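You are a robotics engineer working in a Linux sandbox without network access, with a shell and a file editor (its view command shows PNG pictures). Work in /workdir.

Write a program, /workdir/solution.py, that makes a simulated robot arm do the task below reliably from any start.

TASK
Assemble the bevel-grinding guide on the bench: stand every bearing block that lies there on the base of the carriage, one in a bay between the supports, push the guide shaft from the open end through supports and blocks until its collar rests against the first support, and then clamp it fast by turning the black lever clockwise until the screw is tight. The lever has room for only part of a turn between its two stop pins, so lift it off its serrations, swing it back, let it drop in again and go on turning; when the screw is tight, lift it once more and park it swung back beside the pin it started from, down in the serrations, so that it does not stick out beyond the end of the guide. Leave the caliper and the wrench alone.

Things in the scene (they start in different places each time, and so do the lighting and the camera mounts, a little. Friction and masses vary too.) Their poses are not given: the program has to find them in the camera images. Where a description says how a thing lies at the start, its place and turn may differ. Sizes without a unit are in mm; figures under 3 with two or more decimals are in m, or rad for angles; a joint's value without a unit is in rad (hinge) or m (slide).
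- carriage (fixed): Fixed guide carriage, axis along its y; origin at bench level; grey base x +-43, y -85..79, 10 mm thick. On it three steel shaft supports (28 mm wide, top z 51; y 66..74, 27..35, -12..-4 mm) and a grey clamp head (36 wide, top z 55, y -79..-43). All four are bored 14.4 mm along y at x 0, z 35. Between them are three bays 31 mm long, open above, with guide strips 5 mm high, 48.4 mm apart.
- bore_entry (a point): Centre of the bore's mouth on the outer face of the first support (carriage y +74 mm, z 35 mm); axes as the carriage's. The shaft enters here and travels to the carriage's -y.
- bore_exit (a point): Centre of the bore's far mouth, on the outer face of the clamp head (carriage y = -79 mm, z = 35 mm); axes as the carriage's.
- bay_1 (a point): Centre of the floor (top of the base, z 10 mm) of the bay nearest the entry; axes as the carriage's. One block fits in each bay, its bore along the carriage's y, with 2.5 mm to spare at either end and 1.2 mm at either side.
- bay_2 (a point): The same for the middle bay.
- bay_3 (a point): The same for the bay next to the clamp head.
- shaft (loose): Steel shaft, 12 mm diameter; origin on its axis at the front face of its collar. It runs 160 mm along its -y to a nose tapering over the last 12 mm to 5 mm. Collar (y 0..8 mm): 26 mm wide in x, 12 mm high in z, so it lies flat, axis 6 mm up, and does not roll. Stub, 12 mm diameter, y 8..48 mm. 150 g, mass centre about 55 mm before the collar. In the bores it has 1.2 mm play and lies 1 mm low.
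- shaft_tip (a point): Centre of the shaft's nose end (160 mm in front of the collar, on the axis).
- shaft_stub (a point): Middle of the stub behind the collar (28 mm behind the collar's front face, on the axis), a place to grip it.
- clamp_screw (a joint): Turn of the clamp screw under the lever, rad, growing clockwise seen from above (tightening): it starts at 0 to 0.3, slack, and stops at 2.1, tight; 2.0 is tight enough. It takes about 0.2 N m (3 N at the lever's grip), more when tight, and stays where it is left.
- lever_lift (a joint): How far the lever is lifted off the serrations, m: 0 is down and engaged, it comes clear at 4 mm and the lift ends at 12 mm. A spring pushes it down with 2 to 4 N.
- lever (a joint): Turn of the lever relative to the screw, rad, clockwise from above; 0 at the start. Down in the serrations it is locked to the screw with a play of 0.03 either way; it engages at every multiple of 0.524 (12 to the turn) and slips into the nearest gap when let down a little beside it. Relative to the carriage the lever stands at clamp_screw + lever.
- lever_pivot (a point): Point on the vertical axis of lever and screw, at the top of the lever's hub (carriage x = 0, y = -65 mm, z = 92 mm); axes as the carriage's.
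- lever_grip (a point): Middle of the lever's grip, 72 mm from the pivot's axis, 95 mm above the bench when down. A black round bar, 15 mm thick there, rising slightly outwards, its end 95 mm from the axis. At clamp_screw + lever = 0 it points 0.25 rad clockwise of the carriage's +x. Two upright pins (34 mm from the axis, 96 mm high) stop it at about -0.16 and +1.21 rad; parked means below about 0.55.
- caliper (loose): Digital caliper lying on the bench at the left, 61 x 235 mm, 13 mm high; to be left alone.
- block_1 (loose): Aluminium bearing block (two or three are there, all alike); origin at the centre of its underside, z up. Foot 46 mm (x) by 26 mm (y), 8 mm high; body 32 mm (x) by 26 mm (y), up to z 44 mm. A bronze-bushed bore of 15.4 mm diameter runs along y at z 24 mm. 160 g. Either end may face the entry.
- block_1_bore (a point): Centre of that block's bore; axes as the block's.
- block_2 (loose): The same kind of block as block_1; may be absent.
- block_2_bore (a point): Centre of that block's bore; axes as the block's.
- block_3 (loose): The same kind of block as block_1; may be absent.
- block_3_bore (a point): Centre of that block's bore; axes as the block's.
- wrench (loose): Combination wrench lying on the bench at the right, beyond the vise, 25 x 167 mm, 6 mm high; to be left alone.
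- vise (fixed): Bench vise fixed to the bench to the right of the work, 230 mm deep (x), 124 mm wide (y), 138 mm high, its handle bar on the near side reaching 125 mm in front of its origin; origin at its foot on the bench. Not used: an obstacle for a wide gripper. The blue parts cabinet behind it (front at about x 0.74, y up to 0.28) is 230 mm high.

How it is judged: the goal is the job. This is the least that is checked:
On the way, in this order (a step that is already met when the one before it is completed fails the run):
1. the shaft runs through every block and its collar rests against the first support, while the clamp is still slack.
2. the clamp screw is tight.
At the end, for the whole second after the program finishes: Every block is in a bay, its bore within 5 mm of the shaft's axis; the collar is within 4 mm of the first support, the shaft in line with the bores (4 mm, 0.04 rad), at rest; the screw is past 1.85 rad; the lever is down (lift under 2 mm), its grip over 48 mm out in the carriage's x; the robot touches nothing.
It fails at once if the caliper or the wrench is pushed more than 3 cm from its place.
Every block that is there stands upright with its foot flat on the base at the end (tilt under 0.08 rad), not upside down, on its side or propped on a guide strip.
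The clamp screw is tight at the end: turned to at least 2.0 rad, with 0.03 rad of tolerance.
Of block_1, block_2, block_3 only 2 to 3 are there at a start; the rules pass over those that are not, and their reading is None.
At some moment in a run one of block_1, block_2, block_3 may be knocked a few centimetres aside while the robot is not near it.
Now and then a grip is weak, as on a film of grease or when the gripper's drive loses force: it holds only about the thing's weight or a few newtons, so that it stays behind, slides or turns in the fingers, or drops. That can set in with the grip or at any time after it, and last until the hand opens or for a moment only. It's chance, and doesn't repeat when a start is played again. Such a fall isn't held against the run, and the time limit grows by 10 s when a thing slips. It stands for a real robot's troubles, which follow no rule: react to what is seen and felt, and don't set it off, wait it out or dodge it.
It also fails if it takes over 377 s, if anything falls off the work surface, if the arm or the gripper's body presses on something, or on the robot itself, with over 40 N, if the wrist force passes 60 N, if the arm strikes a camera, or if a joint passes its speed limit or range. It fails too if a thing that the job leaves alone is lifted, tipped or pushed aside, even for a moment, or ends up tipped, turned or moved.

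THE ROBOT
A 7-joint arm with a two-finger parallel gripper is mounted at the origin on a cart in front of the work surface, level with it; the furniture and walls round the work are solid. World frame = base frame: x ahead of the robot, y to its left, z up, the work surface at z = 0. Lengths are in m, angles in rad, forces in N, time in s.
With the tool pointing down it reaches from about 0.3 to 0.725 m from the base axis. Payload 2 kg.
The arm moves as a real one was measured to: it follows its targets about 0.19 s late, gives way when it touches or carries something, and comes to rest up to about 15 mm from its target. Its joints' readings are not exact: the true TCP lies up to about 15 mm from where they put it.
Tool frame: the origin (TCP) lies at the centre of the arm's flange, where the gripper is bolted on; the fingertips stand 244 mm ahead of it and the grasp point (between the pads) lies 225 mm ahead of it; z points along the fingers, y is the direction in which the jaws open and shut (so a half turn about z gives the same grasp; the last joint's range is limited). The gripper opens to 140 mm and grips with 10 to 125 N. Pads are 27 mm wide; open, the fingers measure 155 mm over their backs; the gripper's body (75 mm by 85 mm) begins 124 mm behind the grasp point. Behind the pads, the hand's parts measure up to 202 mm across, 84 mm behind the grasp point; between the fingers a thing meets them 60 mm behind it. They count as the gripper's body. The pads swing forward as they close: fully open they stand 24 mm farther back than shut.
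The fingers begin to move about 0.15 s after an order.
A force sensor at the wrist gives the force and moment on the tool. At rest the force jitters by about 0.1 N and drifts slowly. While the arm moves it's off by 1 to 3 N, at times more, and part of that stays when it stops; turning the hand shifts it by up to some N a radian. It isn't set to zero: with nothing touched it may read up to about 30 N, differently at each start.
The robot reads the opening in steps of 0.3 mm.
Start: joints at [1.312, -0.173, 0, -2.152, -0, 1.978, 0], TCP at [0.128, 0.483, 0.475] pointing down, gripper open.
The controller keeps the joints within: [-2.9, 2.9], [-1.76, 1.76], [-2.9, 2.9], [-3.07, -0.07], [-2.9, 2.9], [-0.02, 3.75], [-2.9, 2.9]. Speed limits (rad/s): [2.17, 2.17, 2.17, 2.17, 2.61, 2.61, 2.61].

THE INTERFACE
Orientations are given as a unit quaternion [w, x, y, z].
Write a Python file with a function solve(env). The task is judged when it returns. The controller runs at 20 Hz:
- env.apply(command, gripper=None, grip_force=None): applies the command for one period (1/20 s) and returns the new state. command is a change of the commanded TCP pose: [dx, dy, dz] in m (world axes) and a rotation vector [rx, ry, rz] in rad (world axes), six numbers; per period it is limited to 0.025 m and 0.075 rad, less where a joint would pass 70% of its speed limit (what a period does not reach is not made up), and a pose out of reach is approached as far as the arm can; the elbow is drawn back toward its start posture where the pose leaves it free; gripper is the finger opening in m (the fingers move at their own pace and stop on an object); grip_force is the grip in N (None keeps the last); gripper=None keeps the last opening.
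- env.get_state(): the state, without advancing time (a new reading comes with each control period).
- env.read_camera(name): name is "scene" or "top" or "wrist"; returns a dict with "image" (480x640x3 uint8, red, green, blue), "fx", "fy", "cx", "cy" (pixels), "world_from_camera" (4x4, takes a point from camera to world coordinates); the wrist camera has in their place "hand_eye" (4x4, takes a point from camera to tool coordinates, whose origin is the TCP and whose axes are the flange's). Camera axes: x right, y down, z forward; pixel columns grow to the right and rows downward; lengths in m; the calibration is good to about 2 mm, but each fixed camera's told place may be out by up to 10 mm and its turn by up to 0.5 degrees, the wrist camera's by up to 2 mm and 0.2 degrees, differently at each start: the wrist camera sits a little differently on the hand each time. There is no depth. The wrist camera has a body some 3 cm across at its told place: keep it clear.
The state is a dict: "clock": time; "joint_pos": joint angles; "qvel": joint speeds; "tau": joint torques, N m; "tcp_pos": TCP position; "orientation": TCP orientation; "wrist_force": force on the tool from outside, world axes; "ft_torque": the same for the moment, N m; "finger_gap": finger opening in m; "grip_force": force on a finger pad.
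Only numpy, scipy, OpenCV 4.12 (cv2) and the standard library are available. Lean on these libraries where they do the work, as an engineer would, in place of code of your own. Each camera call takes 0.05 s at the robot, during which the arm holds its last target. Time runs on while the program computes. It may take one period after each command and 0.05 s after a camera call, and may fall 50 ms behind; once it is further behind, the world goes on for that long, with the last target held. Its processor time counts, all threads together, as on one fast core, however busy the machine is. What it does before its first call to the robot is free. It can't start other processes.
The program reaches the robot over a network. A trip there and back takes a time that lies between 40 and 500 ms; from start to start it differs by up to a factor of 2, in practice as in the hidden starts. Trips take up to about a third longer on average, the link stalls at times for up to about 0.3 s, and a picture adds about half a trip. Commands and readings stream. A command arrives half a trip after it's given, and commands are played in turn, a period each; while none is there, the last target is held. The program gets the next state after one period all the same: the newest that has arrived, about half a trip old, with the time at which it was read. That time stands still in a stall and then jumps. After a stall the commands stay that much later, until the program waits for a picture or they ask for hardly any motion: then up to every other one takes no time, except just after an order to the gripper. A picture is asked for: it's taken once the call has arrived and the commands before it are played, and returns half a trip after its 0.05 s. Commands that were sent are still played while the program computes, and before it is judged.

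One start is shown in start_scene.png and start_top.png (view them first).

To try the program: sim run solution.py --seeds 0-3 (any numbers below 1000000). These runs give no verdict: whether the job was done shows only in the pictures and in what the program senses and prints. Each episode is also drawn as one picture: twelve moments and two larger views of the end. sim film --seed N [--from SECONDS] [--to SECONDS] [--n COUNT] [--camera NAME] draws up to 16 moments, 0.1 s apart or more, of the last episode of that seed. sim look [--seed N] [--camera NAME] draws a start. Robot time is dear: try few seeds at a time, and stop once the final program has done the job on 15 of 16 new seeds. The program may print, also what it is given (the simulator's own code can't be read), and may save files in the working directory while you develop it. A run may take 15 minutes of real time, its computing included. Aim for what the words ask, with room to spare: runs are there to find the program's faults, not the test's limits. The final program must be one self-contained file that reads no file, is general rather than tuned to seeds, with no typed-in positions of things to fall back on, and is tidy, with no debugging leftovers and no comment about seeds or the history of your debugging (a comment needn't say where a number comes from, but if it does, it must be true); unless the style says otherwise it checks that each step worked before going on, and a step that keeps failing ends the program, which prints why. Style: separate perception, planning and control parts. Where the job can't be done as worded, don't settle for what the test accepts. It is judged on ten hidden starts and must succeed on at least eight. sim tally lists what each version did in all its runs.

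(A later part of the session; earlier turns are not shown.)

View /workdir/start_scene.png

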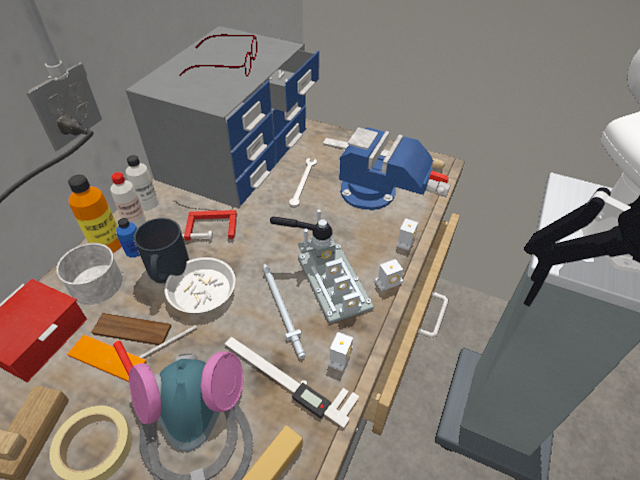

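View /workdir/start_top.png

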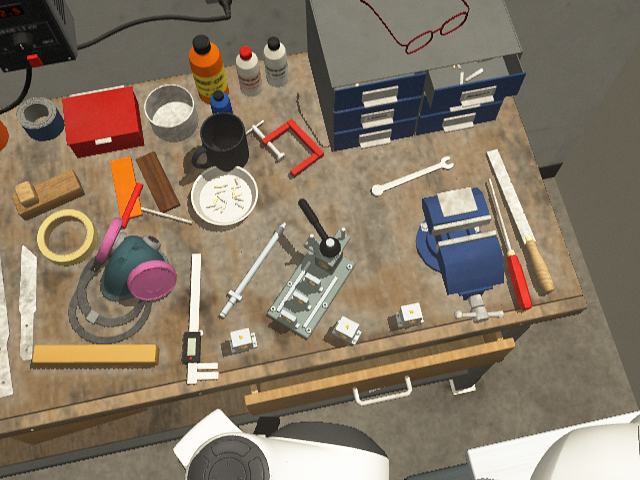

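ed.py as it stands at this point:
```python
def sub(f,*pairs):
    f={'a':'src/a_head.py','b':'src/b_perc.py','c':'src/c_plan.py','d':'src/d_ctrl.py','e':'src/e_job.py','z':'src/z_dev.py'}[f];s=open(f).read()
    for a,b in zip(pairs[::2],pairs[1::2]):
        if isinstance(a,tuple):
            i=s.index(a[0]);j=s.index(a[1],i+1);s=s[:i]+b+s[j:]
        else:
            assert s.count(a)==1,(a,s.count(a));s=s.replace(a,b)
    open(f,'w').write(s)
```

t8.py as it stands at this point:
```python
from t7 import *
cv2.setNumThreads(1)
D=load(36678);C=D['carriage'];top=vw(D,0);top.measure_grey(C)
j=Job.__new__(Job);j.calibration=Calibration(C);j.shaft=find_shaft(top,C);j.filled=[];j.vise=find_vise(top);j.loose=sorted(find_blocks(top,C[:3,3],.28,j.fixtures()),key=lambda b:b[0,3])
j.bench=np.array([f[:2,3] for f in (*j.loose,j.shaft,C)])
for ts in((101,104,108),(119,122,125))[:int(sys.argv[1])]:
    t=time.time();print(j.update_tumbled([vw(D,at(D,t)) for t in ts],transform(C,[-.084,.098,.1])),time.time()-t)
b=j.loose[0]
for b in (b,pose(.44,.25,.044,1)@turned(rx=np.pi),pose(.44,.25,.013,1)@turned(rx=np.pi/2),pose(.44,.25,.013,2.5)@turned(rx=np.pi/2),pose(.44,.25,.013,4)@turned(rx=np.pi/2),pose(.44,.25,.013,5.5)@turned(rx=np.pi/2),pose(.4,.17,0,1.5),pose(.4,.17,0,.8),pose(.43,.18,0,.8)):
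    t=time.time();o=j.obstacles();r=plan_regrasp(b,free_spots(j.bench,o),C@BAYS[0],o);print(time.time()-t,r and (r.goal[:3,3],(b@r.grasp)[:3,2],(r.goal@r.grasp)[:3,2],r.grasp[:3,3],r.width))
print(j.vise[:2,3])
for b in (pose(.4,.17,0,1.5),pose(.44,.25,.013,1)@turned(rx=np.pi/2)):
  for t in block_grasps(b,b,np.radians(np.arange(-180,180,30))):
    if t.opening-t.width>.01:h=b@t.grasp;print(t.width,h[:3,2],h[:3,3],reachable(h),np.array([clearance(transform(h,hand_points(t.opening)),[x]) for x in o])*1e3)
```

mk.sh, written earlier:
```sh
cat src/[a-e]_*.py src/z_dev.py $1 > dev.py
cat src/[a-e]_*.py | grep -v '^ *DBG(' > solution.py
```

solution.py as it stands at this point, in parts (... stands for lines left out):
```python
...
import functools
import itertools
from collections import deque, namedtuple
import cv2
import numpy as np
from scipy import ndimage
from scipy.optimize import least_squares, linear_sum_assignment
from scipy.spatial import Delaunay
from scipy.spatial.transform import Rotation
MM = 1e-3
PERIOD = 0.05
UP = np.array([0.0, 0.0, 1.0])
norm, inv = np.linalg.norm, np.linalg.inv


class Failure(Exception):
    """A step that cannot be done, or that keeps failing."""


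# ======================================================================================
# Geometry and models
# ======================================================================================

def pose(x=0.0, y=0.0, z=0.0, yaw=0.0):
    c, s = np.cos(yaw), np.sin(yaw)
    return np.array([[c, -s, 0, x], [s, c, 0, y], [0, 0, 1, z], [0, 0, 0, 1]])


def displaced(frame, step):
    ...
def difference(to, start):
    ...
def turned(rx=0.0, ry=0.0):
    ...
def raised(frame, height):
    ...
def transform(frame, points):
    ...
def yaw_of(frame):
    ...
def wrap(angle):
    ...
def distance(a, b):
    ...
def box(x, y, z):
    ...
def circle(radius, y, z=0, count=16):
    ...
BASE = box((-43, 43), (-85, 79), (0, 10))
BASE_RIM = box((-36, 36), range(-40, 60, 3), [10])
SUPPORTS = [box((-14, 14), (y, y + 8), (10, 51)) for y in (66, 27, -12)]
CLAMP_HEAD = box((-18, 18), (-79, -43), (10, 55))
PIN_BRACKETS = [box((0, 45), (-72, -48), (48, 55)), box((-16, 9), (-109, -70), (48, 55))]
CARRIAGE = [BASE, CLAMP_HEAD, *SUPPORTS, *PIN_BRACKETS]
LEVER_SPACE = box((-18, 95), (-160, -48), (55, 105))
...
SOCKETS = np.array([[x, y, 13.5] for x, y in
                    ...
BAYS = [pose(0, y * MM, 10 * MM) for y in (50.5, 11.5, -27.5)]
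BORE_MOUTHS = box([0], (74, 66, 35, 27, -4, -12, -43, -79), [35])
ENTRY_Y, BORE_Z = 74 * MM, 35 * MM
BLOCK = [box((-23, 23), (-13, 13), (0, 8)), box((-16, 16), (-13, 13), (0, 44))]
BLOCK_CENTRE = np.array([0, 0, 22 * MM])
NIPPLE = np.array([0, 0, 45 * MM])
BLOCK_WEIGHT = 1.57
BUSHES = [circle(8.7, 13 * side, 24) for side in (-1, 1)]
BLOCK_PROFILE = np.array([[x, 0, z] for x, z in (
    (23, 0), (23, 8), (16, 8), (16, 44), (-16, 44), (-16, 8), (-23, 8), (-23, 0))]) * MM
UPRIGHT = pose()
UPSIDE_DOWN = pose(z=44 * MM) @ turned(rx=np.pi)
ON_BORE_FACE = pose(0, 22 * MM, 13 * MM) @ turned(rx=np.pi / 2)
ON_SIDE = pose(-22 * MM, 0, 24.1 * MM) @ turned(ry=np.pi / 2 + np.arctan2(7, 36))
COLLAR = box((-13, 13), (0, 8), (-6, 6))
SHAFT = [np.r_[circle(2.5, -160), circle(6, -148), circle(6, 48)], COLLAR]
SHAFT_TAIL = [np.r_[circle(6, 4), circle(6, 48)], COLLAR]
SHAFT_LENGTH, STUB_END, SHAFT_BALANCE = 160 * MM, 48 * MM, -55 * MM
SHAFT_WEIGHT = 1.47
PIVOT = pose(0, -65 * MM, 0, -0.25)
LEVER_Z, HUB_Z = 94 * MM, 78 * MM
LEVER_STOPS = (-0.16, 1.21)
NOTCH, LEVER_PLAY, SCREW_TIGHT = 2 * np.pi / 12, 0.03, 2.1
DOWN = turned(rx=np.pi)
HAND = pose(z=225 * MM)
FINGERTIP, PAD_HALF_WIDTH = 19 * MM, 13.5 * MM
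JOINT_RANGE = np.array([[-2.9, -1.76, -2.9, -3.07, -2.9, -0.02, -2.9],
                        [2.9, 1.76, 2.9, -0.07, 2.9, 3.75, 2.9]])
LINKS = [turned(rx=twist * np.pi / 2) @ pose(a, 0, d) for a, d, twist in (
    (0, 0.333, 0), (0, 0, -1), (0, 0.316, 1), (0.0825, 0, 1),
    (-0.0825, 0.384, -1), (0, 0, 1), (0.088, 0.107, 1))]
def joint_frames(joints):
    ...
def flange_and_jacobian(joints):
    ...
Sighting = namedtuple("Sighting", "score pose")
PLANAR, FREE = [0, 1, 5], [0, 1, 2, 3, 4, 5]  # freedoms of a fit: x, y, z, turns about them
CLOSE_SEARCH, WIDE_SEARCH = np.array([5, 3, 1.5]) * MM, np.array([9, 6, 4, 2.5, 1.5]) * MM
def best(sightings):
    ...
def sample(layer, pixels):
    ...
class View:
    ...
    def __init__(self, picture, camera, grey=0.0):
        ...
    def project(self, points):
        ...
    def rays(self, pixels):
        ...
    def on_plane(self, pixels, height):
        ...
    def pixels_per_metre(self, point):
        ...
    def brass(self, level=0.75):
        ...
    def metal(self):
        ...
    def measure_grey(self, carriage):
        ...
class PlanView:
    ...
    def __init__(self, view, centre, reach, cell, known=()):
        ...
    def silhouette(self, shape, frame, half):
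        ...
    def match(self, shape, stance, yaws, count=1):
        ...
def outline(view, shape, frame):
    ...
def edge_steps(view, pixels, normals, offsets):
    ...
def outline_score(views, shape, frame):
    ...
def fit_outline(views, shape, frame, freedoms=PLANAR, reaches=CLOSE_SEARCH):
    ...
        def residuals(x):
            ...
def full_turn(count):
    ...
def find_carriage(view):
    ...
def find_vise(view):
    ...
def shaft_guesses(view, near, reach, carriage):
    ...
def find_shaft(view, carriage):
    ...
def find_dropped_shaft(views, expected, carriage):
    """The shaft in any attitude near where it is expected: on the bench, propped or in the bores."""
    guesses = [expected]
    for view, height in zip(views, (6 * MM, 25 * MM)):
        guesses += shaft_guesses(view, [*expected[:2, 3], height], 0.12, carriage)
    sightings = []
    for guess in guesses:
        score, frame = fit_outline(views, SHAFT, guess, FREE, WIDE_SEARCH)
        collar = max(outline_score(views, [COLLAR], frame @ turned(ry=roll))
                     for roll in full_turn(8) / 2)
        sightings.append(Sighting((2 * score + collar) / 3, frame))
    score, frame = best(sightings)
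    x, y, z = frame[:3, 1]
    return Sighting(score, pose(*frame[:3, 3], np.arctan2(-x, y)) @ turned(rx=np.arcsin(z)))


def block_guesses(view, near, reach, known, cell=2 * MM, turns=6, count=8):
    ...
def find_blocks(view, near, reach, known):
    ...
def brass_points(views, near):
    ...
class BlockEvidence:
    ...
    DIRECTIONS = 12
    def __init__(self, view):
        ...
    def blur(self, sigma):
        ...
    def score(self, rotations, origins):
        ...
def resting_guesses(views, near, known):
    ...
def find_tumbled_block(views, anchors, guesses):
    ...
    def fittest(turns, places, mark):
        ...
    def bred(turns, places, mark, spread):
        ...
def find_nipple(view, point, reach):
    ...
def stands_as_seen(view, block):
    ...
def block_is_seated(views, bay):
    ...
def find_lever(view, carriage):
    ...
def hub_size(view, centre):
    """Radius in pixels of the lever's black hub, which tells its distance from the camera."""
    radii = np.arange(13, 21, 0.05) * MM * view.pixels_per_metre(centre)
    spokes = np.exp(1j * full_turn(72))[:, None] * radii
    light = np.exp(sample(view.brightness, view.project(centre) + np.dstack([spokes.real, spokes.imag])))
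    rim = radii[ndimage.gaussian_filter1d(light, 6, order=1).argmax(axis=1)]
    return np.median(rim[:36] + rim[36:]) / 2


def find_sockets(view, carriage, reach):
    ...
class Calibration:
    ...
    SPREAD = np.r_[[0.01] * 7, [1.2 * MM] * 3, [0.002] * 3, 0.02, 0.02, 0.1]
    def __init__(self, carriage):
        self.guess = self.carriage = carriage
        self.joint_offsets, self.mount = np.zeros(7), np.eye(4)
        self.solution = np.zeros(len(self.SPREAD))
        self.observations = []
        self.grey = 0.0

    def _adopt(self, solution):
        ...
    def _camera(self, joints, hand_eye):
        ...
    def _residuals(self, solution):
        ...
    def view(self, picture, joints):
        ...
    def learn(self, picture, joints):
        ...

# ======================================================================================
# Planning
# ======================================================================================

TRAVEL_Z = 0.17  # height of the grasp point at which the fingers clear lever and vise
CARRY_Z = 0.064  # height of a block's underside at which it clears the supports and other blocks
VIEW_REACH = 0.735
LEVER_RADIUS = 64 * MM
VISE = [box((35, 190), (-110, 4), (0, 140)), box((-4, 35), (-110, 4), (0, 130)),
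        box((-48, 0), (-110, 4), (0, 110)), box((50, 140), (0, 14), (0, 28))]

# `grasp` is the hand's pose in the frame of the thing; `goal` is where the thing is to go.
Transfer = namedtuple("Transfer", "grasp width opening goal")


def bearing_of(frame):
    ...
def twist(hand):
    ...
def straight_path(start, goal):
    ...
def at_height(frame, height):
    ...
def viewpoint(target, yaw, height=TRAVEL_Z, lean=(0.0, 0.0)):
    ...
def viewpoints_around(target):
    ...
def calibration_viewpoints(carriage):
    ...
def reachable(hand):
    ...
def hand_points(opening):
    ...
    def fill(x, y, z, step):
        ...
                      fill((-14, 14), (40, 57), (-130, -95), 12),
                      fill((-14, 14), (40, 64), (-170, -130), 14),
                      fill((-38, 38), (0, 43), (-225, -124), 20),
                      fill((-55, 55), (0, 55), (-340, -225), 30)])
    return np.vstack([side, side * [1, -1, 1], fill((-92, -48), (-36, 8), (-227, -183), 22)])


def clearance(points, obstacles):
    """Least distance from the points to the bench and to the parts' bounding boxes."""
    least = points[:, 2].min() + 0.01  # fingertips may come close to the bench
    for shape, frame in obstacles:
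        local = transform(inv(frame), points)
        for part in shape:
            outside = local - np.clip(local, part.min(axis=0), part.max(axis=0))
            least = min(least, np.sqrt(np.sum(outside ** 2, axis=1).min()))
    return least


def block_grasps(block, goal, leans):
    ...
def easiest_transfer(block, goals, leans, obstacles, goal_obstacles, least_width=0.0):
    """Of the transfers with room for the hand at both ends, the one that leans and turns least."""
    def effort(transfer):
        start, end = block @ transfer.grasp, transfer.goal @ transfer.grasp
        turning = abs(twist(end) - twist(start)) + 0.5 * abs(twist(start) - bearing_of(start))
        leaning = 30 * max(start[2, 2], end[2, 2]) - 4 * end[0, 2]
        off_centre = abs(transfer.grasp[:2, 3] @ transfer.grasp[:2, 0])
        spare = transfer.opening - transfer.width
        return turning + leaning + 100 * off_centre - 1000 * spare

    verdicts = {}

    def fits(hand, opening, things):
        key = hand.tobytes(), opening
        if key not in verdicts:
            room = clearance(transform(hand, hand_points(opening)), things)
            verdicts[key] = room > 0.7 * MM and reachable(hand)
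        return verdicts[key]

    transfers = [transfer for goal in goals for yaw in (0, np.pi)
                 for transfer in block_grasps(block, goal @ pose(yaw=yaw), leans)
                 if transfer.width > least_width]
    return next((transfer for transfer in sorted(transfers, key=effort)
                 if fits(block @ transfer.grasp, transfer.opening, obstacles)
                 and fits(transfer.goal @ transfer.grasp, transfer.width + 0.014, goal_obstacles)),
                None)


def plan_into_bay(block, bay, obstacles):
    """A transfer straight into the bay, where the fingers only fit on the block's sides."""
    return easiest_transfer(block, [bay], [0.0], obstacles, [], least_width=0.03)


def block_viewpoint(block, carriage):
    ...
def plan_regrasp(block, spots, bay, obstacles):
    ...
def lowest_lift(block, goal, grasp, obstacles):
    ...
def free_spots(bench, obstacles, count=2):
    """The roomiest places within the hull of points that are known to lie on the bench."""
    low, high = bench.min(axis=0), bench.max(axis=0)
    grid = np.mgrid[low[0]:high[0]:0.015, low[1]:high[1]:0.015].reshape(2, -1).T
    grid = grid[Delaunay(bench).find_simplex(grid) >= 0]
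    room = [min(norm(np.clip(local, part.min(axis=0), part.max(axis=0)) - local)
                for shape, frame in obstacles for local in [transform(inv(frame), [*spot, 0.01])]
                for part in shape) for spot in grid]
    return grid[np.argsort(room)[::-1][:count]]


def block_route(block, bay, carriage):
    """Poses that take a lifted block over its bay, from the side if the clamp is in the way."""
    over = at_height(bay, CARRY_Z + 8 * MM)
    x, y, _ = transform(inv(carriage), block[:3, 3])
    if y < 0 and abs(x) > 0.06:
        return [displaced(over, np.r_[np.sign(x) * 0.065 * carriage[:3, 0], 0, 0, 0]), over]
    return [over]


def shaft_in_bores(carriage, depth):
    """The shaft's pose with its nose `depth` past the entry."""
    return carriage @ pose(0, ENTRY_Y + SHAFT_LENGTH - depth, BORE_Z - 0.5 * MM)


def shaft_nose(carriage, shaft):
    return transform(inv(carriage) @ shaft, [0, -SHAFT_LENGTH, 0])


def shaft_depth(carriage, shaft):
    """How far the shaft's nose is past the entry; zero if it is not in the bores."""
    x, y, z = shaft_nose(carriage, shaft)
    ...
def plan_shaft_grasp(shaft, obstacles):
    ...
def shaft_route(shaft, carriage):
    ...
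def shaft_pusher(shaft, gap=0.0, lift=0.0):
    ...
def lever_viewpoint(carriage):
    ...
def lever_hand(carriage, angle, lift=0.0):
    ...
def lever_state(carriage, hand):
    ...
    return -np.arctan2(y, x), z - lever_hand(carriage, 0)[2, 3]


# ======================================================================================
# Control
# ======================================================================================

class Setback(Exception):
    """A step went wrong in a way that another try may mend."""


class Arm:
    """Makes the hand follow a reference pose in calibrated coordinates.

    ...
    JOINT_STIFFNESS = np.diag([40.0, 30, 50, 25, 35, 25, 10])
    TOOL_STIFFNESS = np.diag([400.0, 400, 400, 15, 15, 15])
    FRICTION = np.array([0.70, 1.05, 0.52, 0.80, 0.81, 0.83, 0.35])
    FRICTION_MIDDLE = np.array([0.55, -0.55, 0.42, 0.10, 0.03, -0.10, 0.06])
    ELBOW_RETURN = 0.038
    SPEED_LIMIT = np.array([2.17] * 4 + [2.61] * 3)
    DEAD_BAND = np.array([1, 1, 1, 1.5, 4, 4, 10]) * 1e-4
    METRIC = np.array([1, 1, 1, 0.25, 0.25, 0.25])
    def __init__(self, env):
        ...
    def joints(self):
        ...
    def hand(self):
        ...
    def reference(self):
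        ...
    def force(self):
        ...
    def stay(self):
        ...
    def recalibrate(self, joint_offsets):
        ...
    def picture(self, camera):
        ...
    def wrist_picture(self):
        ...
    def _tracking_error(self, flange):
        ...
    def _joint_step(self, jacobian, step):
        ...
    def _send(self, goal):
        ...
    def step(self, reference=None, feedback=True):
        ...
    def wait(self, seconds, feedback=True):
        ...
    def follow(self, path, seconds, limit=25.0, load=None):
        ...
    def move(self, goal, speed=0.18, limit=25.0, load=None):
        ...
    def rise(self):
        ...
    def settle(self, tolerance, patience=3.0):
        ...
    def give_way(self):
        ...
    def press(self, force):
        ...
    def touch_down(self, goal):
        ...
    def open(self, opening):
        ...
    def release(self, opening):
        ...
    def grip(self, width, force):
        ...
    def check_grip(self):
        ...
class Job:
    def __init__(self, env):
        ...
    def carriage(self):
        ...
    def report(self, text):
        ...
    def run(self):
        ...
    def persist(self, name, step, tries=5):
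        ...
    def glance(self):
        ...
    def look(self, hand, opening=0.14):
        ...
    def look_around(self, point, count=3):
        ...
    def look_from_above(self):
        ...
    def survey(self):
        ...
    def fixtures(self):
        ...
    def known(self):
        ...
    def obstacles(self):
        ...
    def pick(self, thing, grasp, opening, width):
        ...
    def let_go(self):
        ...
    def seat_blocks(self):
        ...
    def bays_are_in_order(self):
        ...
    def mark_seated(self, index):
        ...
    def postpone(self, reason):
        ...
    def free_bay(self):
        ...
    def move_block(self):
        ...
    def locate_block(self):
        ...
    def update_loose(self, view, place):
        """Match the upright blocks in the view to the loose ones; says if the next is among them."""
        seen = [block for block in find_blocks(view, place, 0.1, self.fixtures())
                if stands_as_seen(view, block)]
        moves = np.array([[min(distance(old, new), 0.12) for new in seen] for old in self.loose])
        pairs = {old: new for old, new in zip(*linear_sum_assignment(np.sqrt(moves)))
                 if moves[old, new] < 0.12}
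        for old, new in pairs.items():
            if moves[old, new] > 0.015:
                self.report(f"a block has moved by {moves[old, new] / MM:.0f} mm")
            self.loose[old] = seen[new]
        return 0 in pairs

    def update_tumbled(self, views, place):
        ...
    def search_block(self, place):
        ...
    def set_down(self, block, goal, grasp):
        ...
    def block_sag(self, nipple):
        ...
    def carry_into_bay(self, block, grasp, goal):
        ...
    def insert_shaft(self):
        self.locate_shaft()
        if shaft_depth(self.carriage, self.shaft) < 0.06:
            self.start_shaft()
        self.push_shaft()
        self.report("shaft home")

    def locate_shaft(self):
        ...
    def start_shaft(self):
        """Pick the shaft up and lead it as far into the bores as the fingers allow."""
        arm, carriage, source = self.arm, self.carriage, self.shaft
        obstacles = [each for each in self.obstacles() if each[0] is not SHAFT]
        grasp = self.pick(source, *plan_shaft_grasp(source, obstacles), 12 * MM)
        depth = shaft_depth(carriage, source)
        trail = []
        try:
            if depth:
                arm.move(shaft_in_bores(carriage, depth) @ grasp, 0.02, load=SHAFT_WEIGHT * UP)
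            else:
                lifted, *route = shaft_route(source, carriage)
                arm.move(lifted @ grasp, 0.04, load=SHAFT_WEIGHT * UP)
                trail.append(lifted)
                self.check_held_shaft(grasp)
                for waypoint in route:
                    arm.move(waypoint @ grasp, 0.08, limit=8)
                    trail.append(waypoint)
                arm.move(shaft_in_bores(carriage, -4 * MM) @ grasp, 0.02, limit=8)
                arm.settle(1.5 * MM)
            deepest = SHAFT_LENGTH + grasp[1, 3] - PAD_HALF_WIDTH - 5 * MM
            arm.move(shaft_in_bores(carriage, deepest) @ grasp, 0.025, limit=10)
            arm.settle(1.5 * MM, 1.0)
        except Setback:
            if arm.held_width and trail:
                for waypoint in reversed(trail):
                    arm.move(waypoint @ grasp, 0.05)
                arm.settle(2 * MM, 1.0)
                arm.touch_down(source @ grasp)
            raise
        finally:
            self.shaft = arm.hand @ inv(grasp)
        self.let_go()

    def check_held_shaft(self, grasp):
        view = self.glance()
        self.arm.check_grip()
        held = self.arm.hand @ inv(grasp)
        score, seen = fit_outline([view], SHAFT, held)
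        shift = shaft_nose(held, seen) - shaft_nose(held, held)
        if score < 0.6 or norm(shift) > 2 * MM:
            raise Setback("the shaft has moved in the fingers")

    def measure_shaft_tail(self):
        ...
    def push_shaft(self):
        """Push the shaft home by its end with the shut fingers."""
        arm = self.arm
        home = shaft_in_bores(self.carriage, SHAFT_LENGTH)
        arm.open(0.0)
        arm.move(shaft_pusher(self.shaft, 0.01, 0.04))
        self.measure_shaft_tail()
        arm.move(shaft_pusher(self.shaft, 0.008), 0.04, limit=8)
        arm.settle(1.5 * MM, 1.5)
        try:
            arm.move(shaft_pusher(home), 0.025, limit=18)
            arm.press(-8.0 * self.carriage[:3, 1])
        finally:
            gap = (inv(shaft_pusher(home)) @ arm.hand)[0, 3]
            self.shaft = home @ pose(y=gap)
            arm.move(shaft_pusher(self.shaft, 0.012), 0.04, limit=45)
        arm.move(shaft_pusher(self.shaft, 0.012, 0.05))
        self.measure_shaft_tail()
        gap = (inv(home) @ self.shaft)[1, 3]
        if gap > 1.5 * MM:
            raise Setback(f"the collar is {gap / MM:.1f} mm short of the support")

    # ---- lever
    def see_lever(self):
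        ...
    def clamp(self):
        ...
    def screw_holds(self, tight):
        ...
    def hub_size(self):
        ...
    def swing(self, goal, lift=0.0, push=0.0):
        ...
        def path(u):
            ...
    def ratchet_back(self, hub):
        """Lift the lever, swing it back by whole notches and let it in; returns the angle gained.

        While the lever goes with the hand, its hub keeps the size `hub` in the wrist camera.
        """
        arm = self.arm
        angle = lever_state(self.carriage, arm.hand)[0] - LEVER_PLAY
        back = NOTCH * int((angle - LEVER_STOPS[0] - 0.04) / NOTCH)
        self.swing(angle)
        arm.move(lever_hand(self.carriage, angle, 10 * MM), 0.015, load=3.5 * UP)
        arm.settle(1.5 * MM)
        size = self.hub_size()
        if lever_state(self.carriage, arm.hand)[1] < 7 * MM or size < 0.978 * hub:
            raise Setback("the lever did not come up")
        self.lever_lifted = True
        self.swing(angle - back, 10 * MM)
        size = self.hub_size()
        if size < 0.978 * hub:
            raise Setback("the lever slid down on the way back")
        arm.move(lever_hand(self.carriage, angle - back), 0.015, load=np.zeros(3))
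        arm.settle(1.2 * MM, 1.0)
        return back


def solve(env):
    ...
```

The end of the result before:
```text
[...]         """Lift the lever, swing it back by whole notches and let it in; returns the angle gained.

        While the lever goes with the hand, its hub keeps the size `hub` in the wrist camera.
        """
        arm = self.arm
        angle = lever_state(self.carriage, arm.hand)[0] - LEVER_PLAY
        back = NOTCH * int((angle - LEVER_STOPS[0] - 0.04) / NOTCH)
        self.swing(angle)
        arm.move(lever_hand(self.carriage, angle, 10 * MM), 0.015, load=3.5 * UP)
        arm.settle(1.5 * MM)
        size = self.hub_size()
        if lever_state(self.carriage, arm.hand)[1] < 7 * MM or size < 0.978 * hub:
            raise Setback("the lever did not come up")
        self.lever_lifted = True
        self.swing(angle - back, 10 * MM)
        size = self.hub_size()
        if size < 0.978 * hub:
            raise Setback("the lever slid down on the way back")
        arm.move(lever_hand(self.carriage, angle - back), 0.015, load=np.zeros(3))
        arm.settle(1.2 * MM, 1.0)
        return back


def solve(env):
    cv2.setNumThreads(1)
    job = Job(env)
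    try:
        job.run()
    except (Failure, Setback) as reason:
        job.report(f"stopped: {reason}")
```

```bash
cd /workdir; python3 - <<'E'
from ed import sub
sub('c',('    verdicts = {}','def plan_into_bay'),'''    rooms = {}

    def room(hand, opening, things):
        key = hand.tobytes(), opening
        if key not in rooms:
            free = clearance(transform(hand, hand_points(opening)), things)
            rooms[key] = free if free > 0 and reachable(hand) else 0
        return rooms[key]

    transfers = [transfer for goal in goals for yaw in (0, np.pi)
                 for transfer in block_grasps(block, goal @ pose(yaw=yaw), leans)
                 if transfer.width > least_width]
    for margin, transfer in itertools.product((3 * MM, 0.7 * MM), sorted(transfers, key=effort)):
        grasp, width, opening, goal = transfer
        if (room(block @ grasp, opening, obstacles) > margin
                and room(goal @ grasp, width + 14 * MM, goal_obstacles) > margin):
            return transfer
    return None


''',
('    room = [min(norm','def block_route'),'''    room = [clearance(np.array([[*spot, 0.01]]), obstacles, bench=-1.0) for spot in grid]
    return grid[np.argsort(room)[::-1][:count]]


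''',
('def clearance','    for shape, frame in obstacles:'),'''def clearance(points, obstacles):
    """Least distance from the points to the bounding boxes of the obstacles' parts."""
    least = np.inf
''',', obstacles, bench=-1.0)',', obstacles)',
'''            free = clearance(transform(hand, hand_points(opening)), things)
            rooms[key] = free if free > 0 and reachable(hand) else 0''','''            points = transform(hand, hand_points(opening))
            free = min(clearance(points, things), points[:, 2].min())
            rooms[key] = free if free > 0 and reachable(hand) else 0''',
'VIEW_REACH = 0.735','VIEW_REACH = 0.735  # farthest that the flange goes from the base axis for a picture',
'LEVER_RADIUS = 64 * MM\n',"LEVER_RADIUS = 64 * MM  # where the lever is gripped\n# Body, jaw, handle and foot of the vise with a margin, from the corner that find_vise() gives.\n",
'def shaft_nose(carriage, shaft):\n    return transform(inv(carriage)','def shaft_nose(frame, shaft):\n    """Position of the shaft\'s nose in the given frame."""\n    return transform(inv(frame)')
sub('b','''        self.observations = []
''','''        self.observations = []
        self.misfit = np.inf  # median residual, in standard deviations
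''',
'"""The shaft in any attitude near where it is expected: on the bench, propped or in the bores."""','"""The shaft near where it is expected, be it on the bench, propped up or in the bores."""',
'''    light = np.exp(sample(view.brightness, view.project(centre) + np.dstack([spokes.real, spokes.imag])))
''','''    pixels = view.project(centre) + np.dstack([spokes.real, spokes.imag])
    light = np.exp(sample(view.brightness, pixels))
''','    SPREAD =',"    # Expected errors: seven joints, the mount's shift and turn, the carriage's x, y and yaw.\n    SPREAD =")
sub('d',('class Setback','class Arm'),'')
sub('a','''that keeps failing."""
''','''that keeps failing."""


class Setback(Exception):
    """A step went wrong in a way that another try may mend."""
''')
sub('e','"""Match the upright blocks in the view to the loose ones; says if the next is among them."""','"""Match the upright blocks in view to the loose ones; says if the next is among them."""',
'''                self.check_held_shaft(grasp)
''','''                self.check_held_shaft(grasp, 2 * MM)
                arm.check_grip()
''','''                arm.settle(1.5 * MM)
            deepest''','''                arm.settle(2 * MM, 2.0)
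                self.check_held_shaft(grasp, 3.5 * MM)
            deepest''',
'''(self, grasp):
        view = self.glance()
        self.arm.check_grip()
''','''(self, grasp, tolerance):
        view = self.glance()
''','score < 0.6 or norm(shift) > 2 * MM','score < 0.5 or norm(shift) > tolerance',
'''        self.push_shaft()
        self.report("shaft home")
''','''        self.push_shaft()
''','''short of the support")
''','''short of the support")
        self.report(f"shaft home, collar {gap / MM:.1f} mm from the support")
''')
E
sh mk.sh; awk 'length>100{print FNR}' solution.py; grep -c DBG solution.py; wc -l solution.py; python3 - <<'E'
import re,ast
s=open('/workdir/solution.py').read();t=ast.parse(s)
names={n.name for n in ast.walk(t) if isinstance(n,(ast.FunctionDef,ast.ClassDef))}|{n.id for n in ast.walk(t) if isinstance(n,ast.Name)}
print('unused',[n for n in names if len(re.findall(r'\b'+n+r'\b',s))==1 and n not in dir(__builtins__)])
E
python3 t8.py 0 2>&1| head -9 | cut -c1-90; time sim run solution.py --seeds 100-103
```

```text
0
1658 solution.py
unused []
      0.0 top shaft 1.0 0.9559
0.3506770133972168 (array([0.42 , 0.224, 0.   ]), array([ 0.015, -0.5  , -0.866]), array([
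0.5169670581817627 (array([0.398, 0.224, 0.024]), array([-0.382, -0.595, -0.707]), array([
0.27529287338256836 (array([0.436, 0.209, 0.013]), array([-0., -0., -1.]), array([ 0.,  0.
0.35849928855895996 (array([0.436, 0.209, 0.013]), array([-0.299, -0.401, -0.866]), array(
0.21895408630371094 (array([0.42 , 0.224, 0.   ]), array([ 0.535, -0.462, -0.707]), array(
0.24709224700927734 (array([0.436, 0.209, 0.013]), array([ 0., -0., -1.]), array([-0., -0.
0.2847096920013428 (array([0.42 , 0.224, 0.   ]), array([ 0., -0., -1.]), array([ 0., -0.,
0.8668200969696045 None
seed 100: ran (171.82 s, 3.07 s of it while the program computed)
  peaks (forces smoothed over 0.04 s; joint_speed as a share of its limit): {'wrist_N': 12.05, 'joint_speed': 0.5}
  printed:
      17.4 s  found 2 blocks
      22.0 s  a block has moved by 34 mm
      44.0 s  block in bay 1
      69.0 s  block in bay 2
     116.2 s  shaft home, collar 0.2 mm from the support
     170.2 s  screw tight, lever parked at 0.01 rad
     170.2 s  done
seed 101: ran (179.62 s, 2.67 s of it while the program computed)
  peaks (forces smoothed over 0.04 s; joint_speed as a share of its limit): {'wrist_N': 12.47, 'joint_speed': 0.5}
  printed:
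      16.1 s  found 2 blocks
      28.8 s  seating a block: the grip has fallen to 3 N
      53.3 s  block in bay 1
      57.7 s  a block has moved by 45 mm
      79.9 s  block in bay 2
     125.1 s  shaft home, collar 0.1 mm from the support
     178.1 s  screw tight, lever parked at 0.01 rad
     178.1 s  done
seed 102: ran (160.0 s, 2.39 s of it while the program computed)
  peaks (forces smoothed over 0.04 s; joint_speed as a share of its limit): {'wrist_N': 11.94, 'joint_speed': 0.46}
  printed:
      15.8 s  found 2 blocks
      20.5 s  a block has moved by 42 mm
      41.3 s  block in bay 1
      67.0 s  block in bay 2
     109.2 s  shaft home, collar 0.2 mm from the support
     158.5 s  screw tight, lever parked at 0.01 rad
     158.5 s  done
seed 103: ran (163.58 s, 2.37 s of it while the program computed)
  peaks (forces smoothed over 0.04 s; joint_speed as a share of its limit): {'wrist_N': 12.52, 'joint_speed': 0.51}
  printed:
      16.0 s  found 2 blocks
      39.9 s  block in bay 1
      44.4 s  a block has moved by 43 mm
      68.9 s  block in bay 2
     110.5 s  shaft home, collar 0.1 mm from the support
     162.1 s  screw tight, lever parked at 0.01 rad
     162.1 s  done
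seed 100 drawn, picture: /workdir/pics/film_76_100.png
seed 101 drawn, picture: /workdir/pics/film_76_101.png
seed 102 drawn, picture: /workdir/pics/film_76_102.png
seed 103 drawn, picture: /workdir/pics/film_76_103.png
4 run

real	7m32.119s
user	0m0.028s
sys	0m0.033s
```

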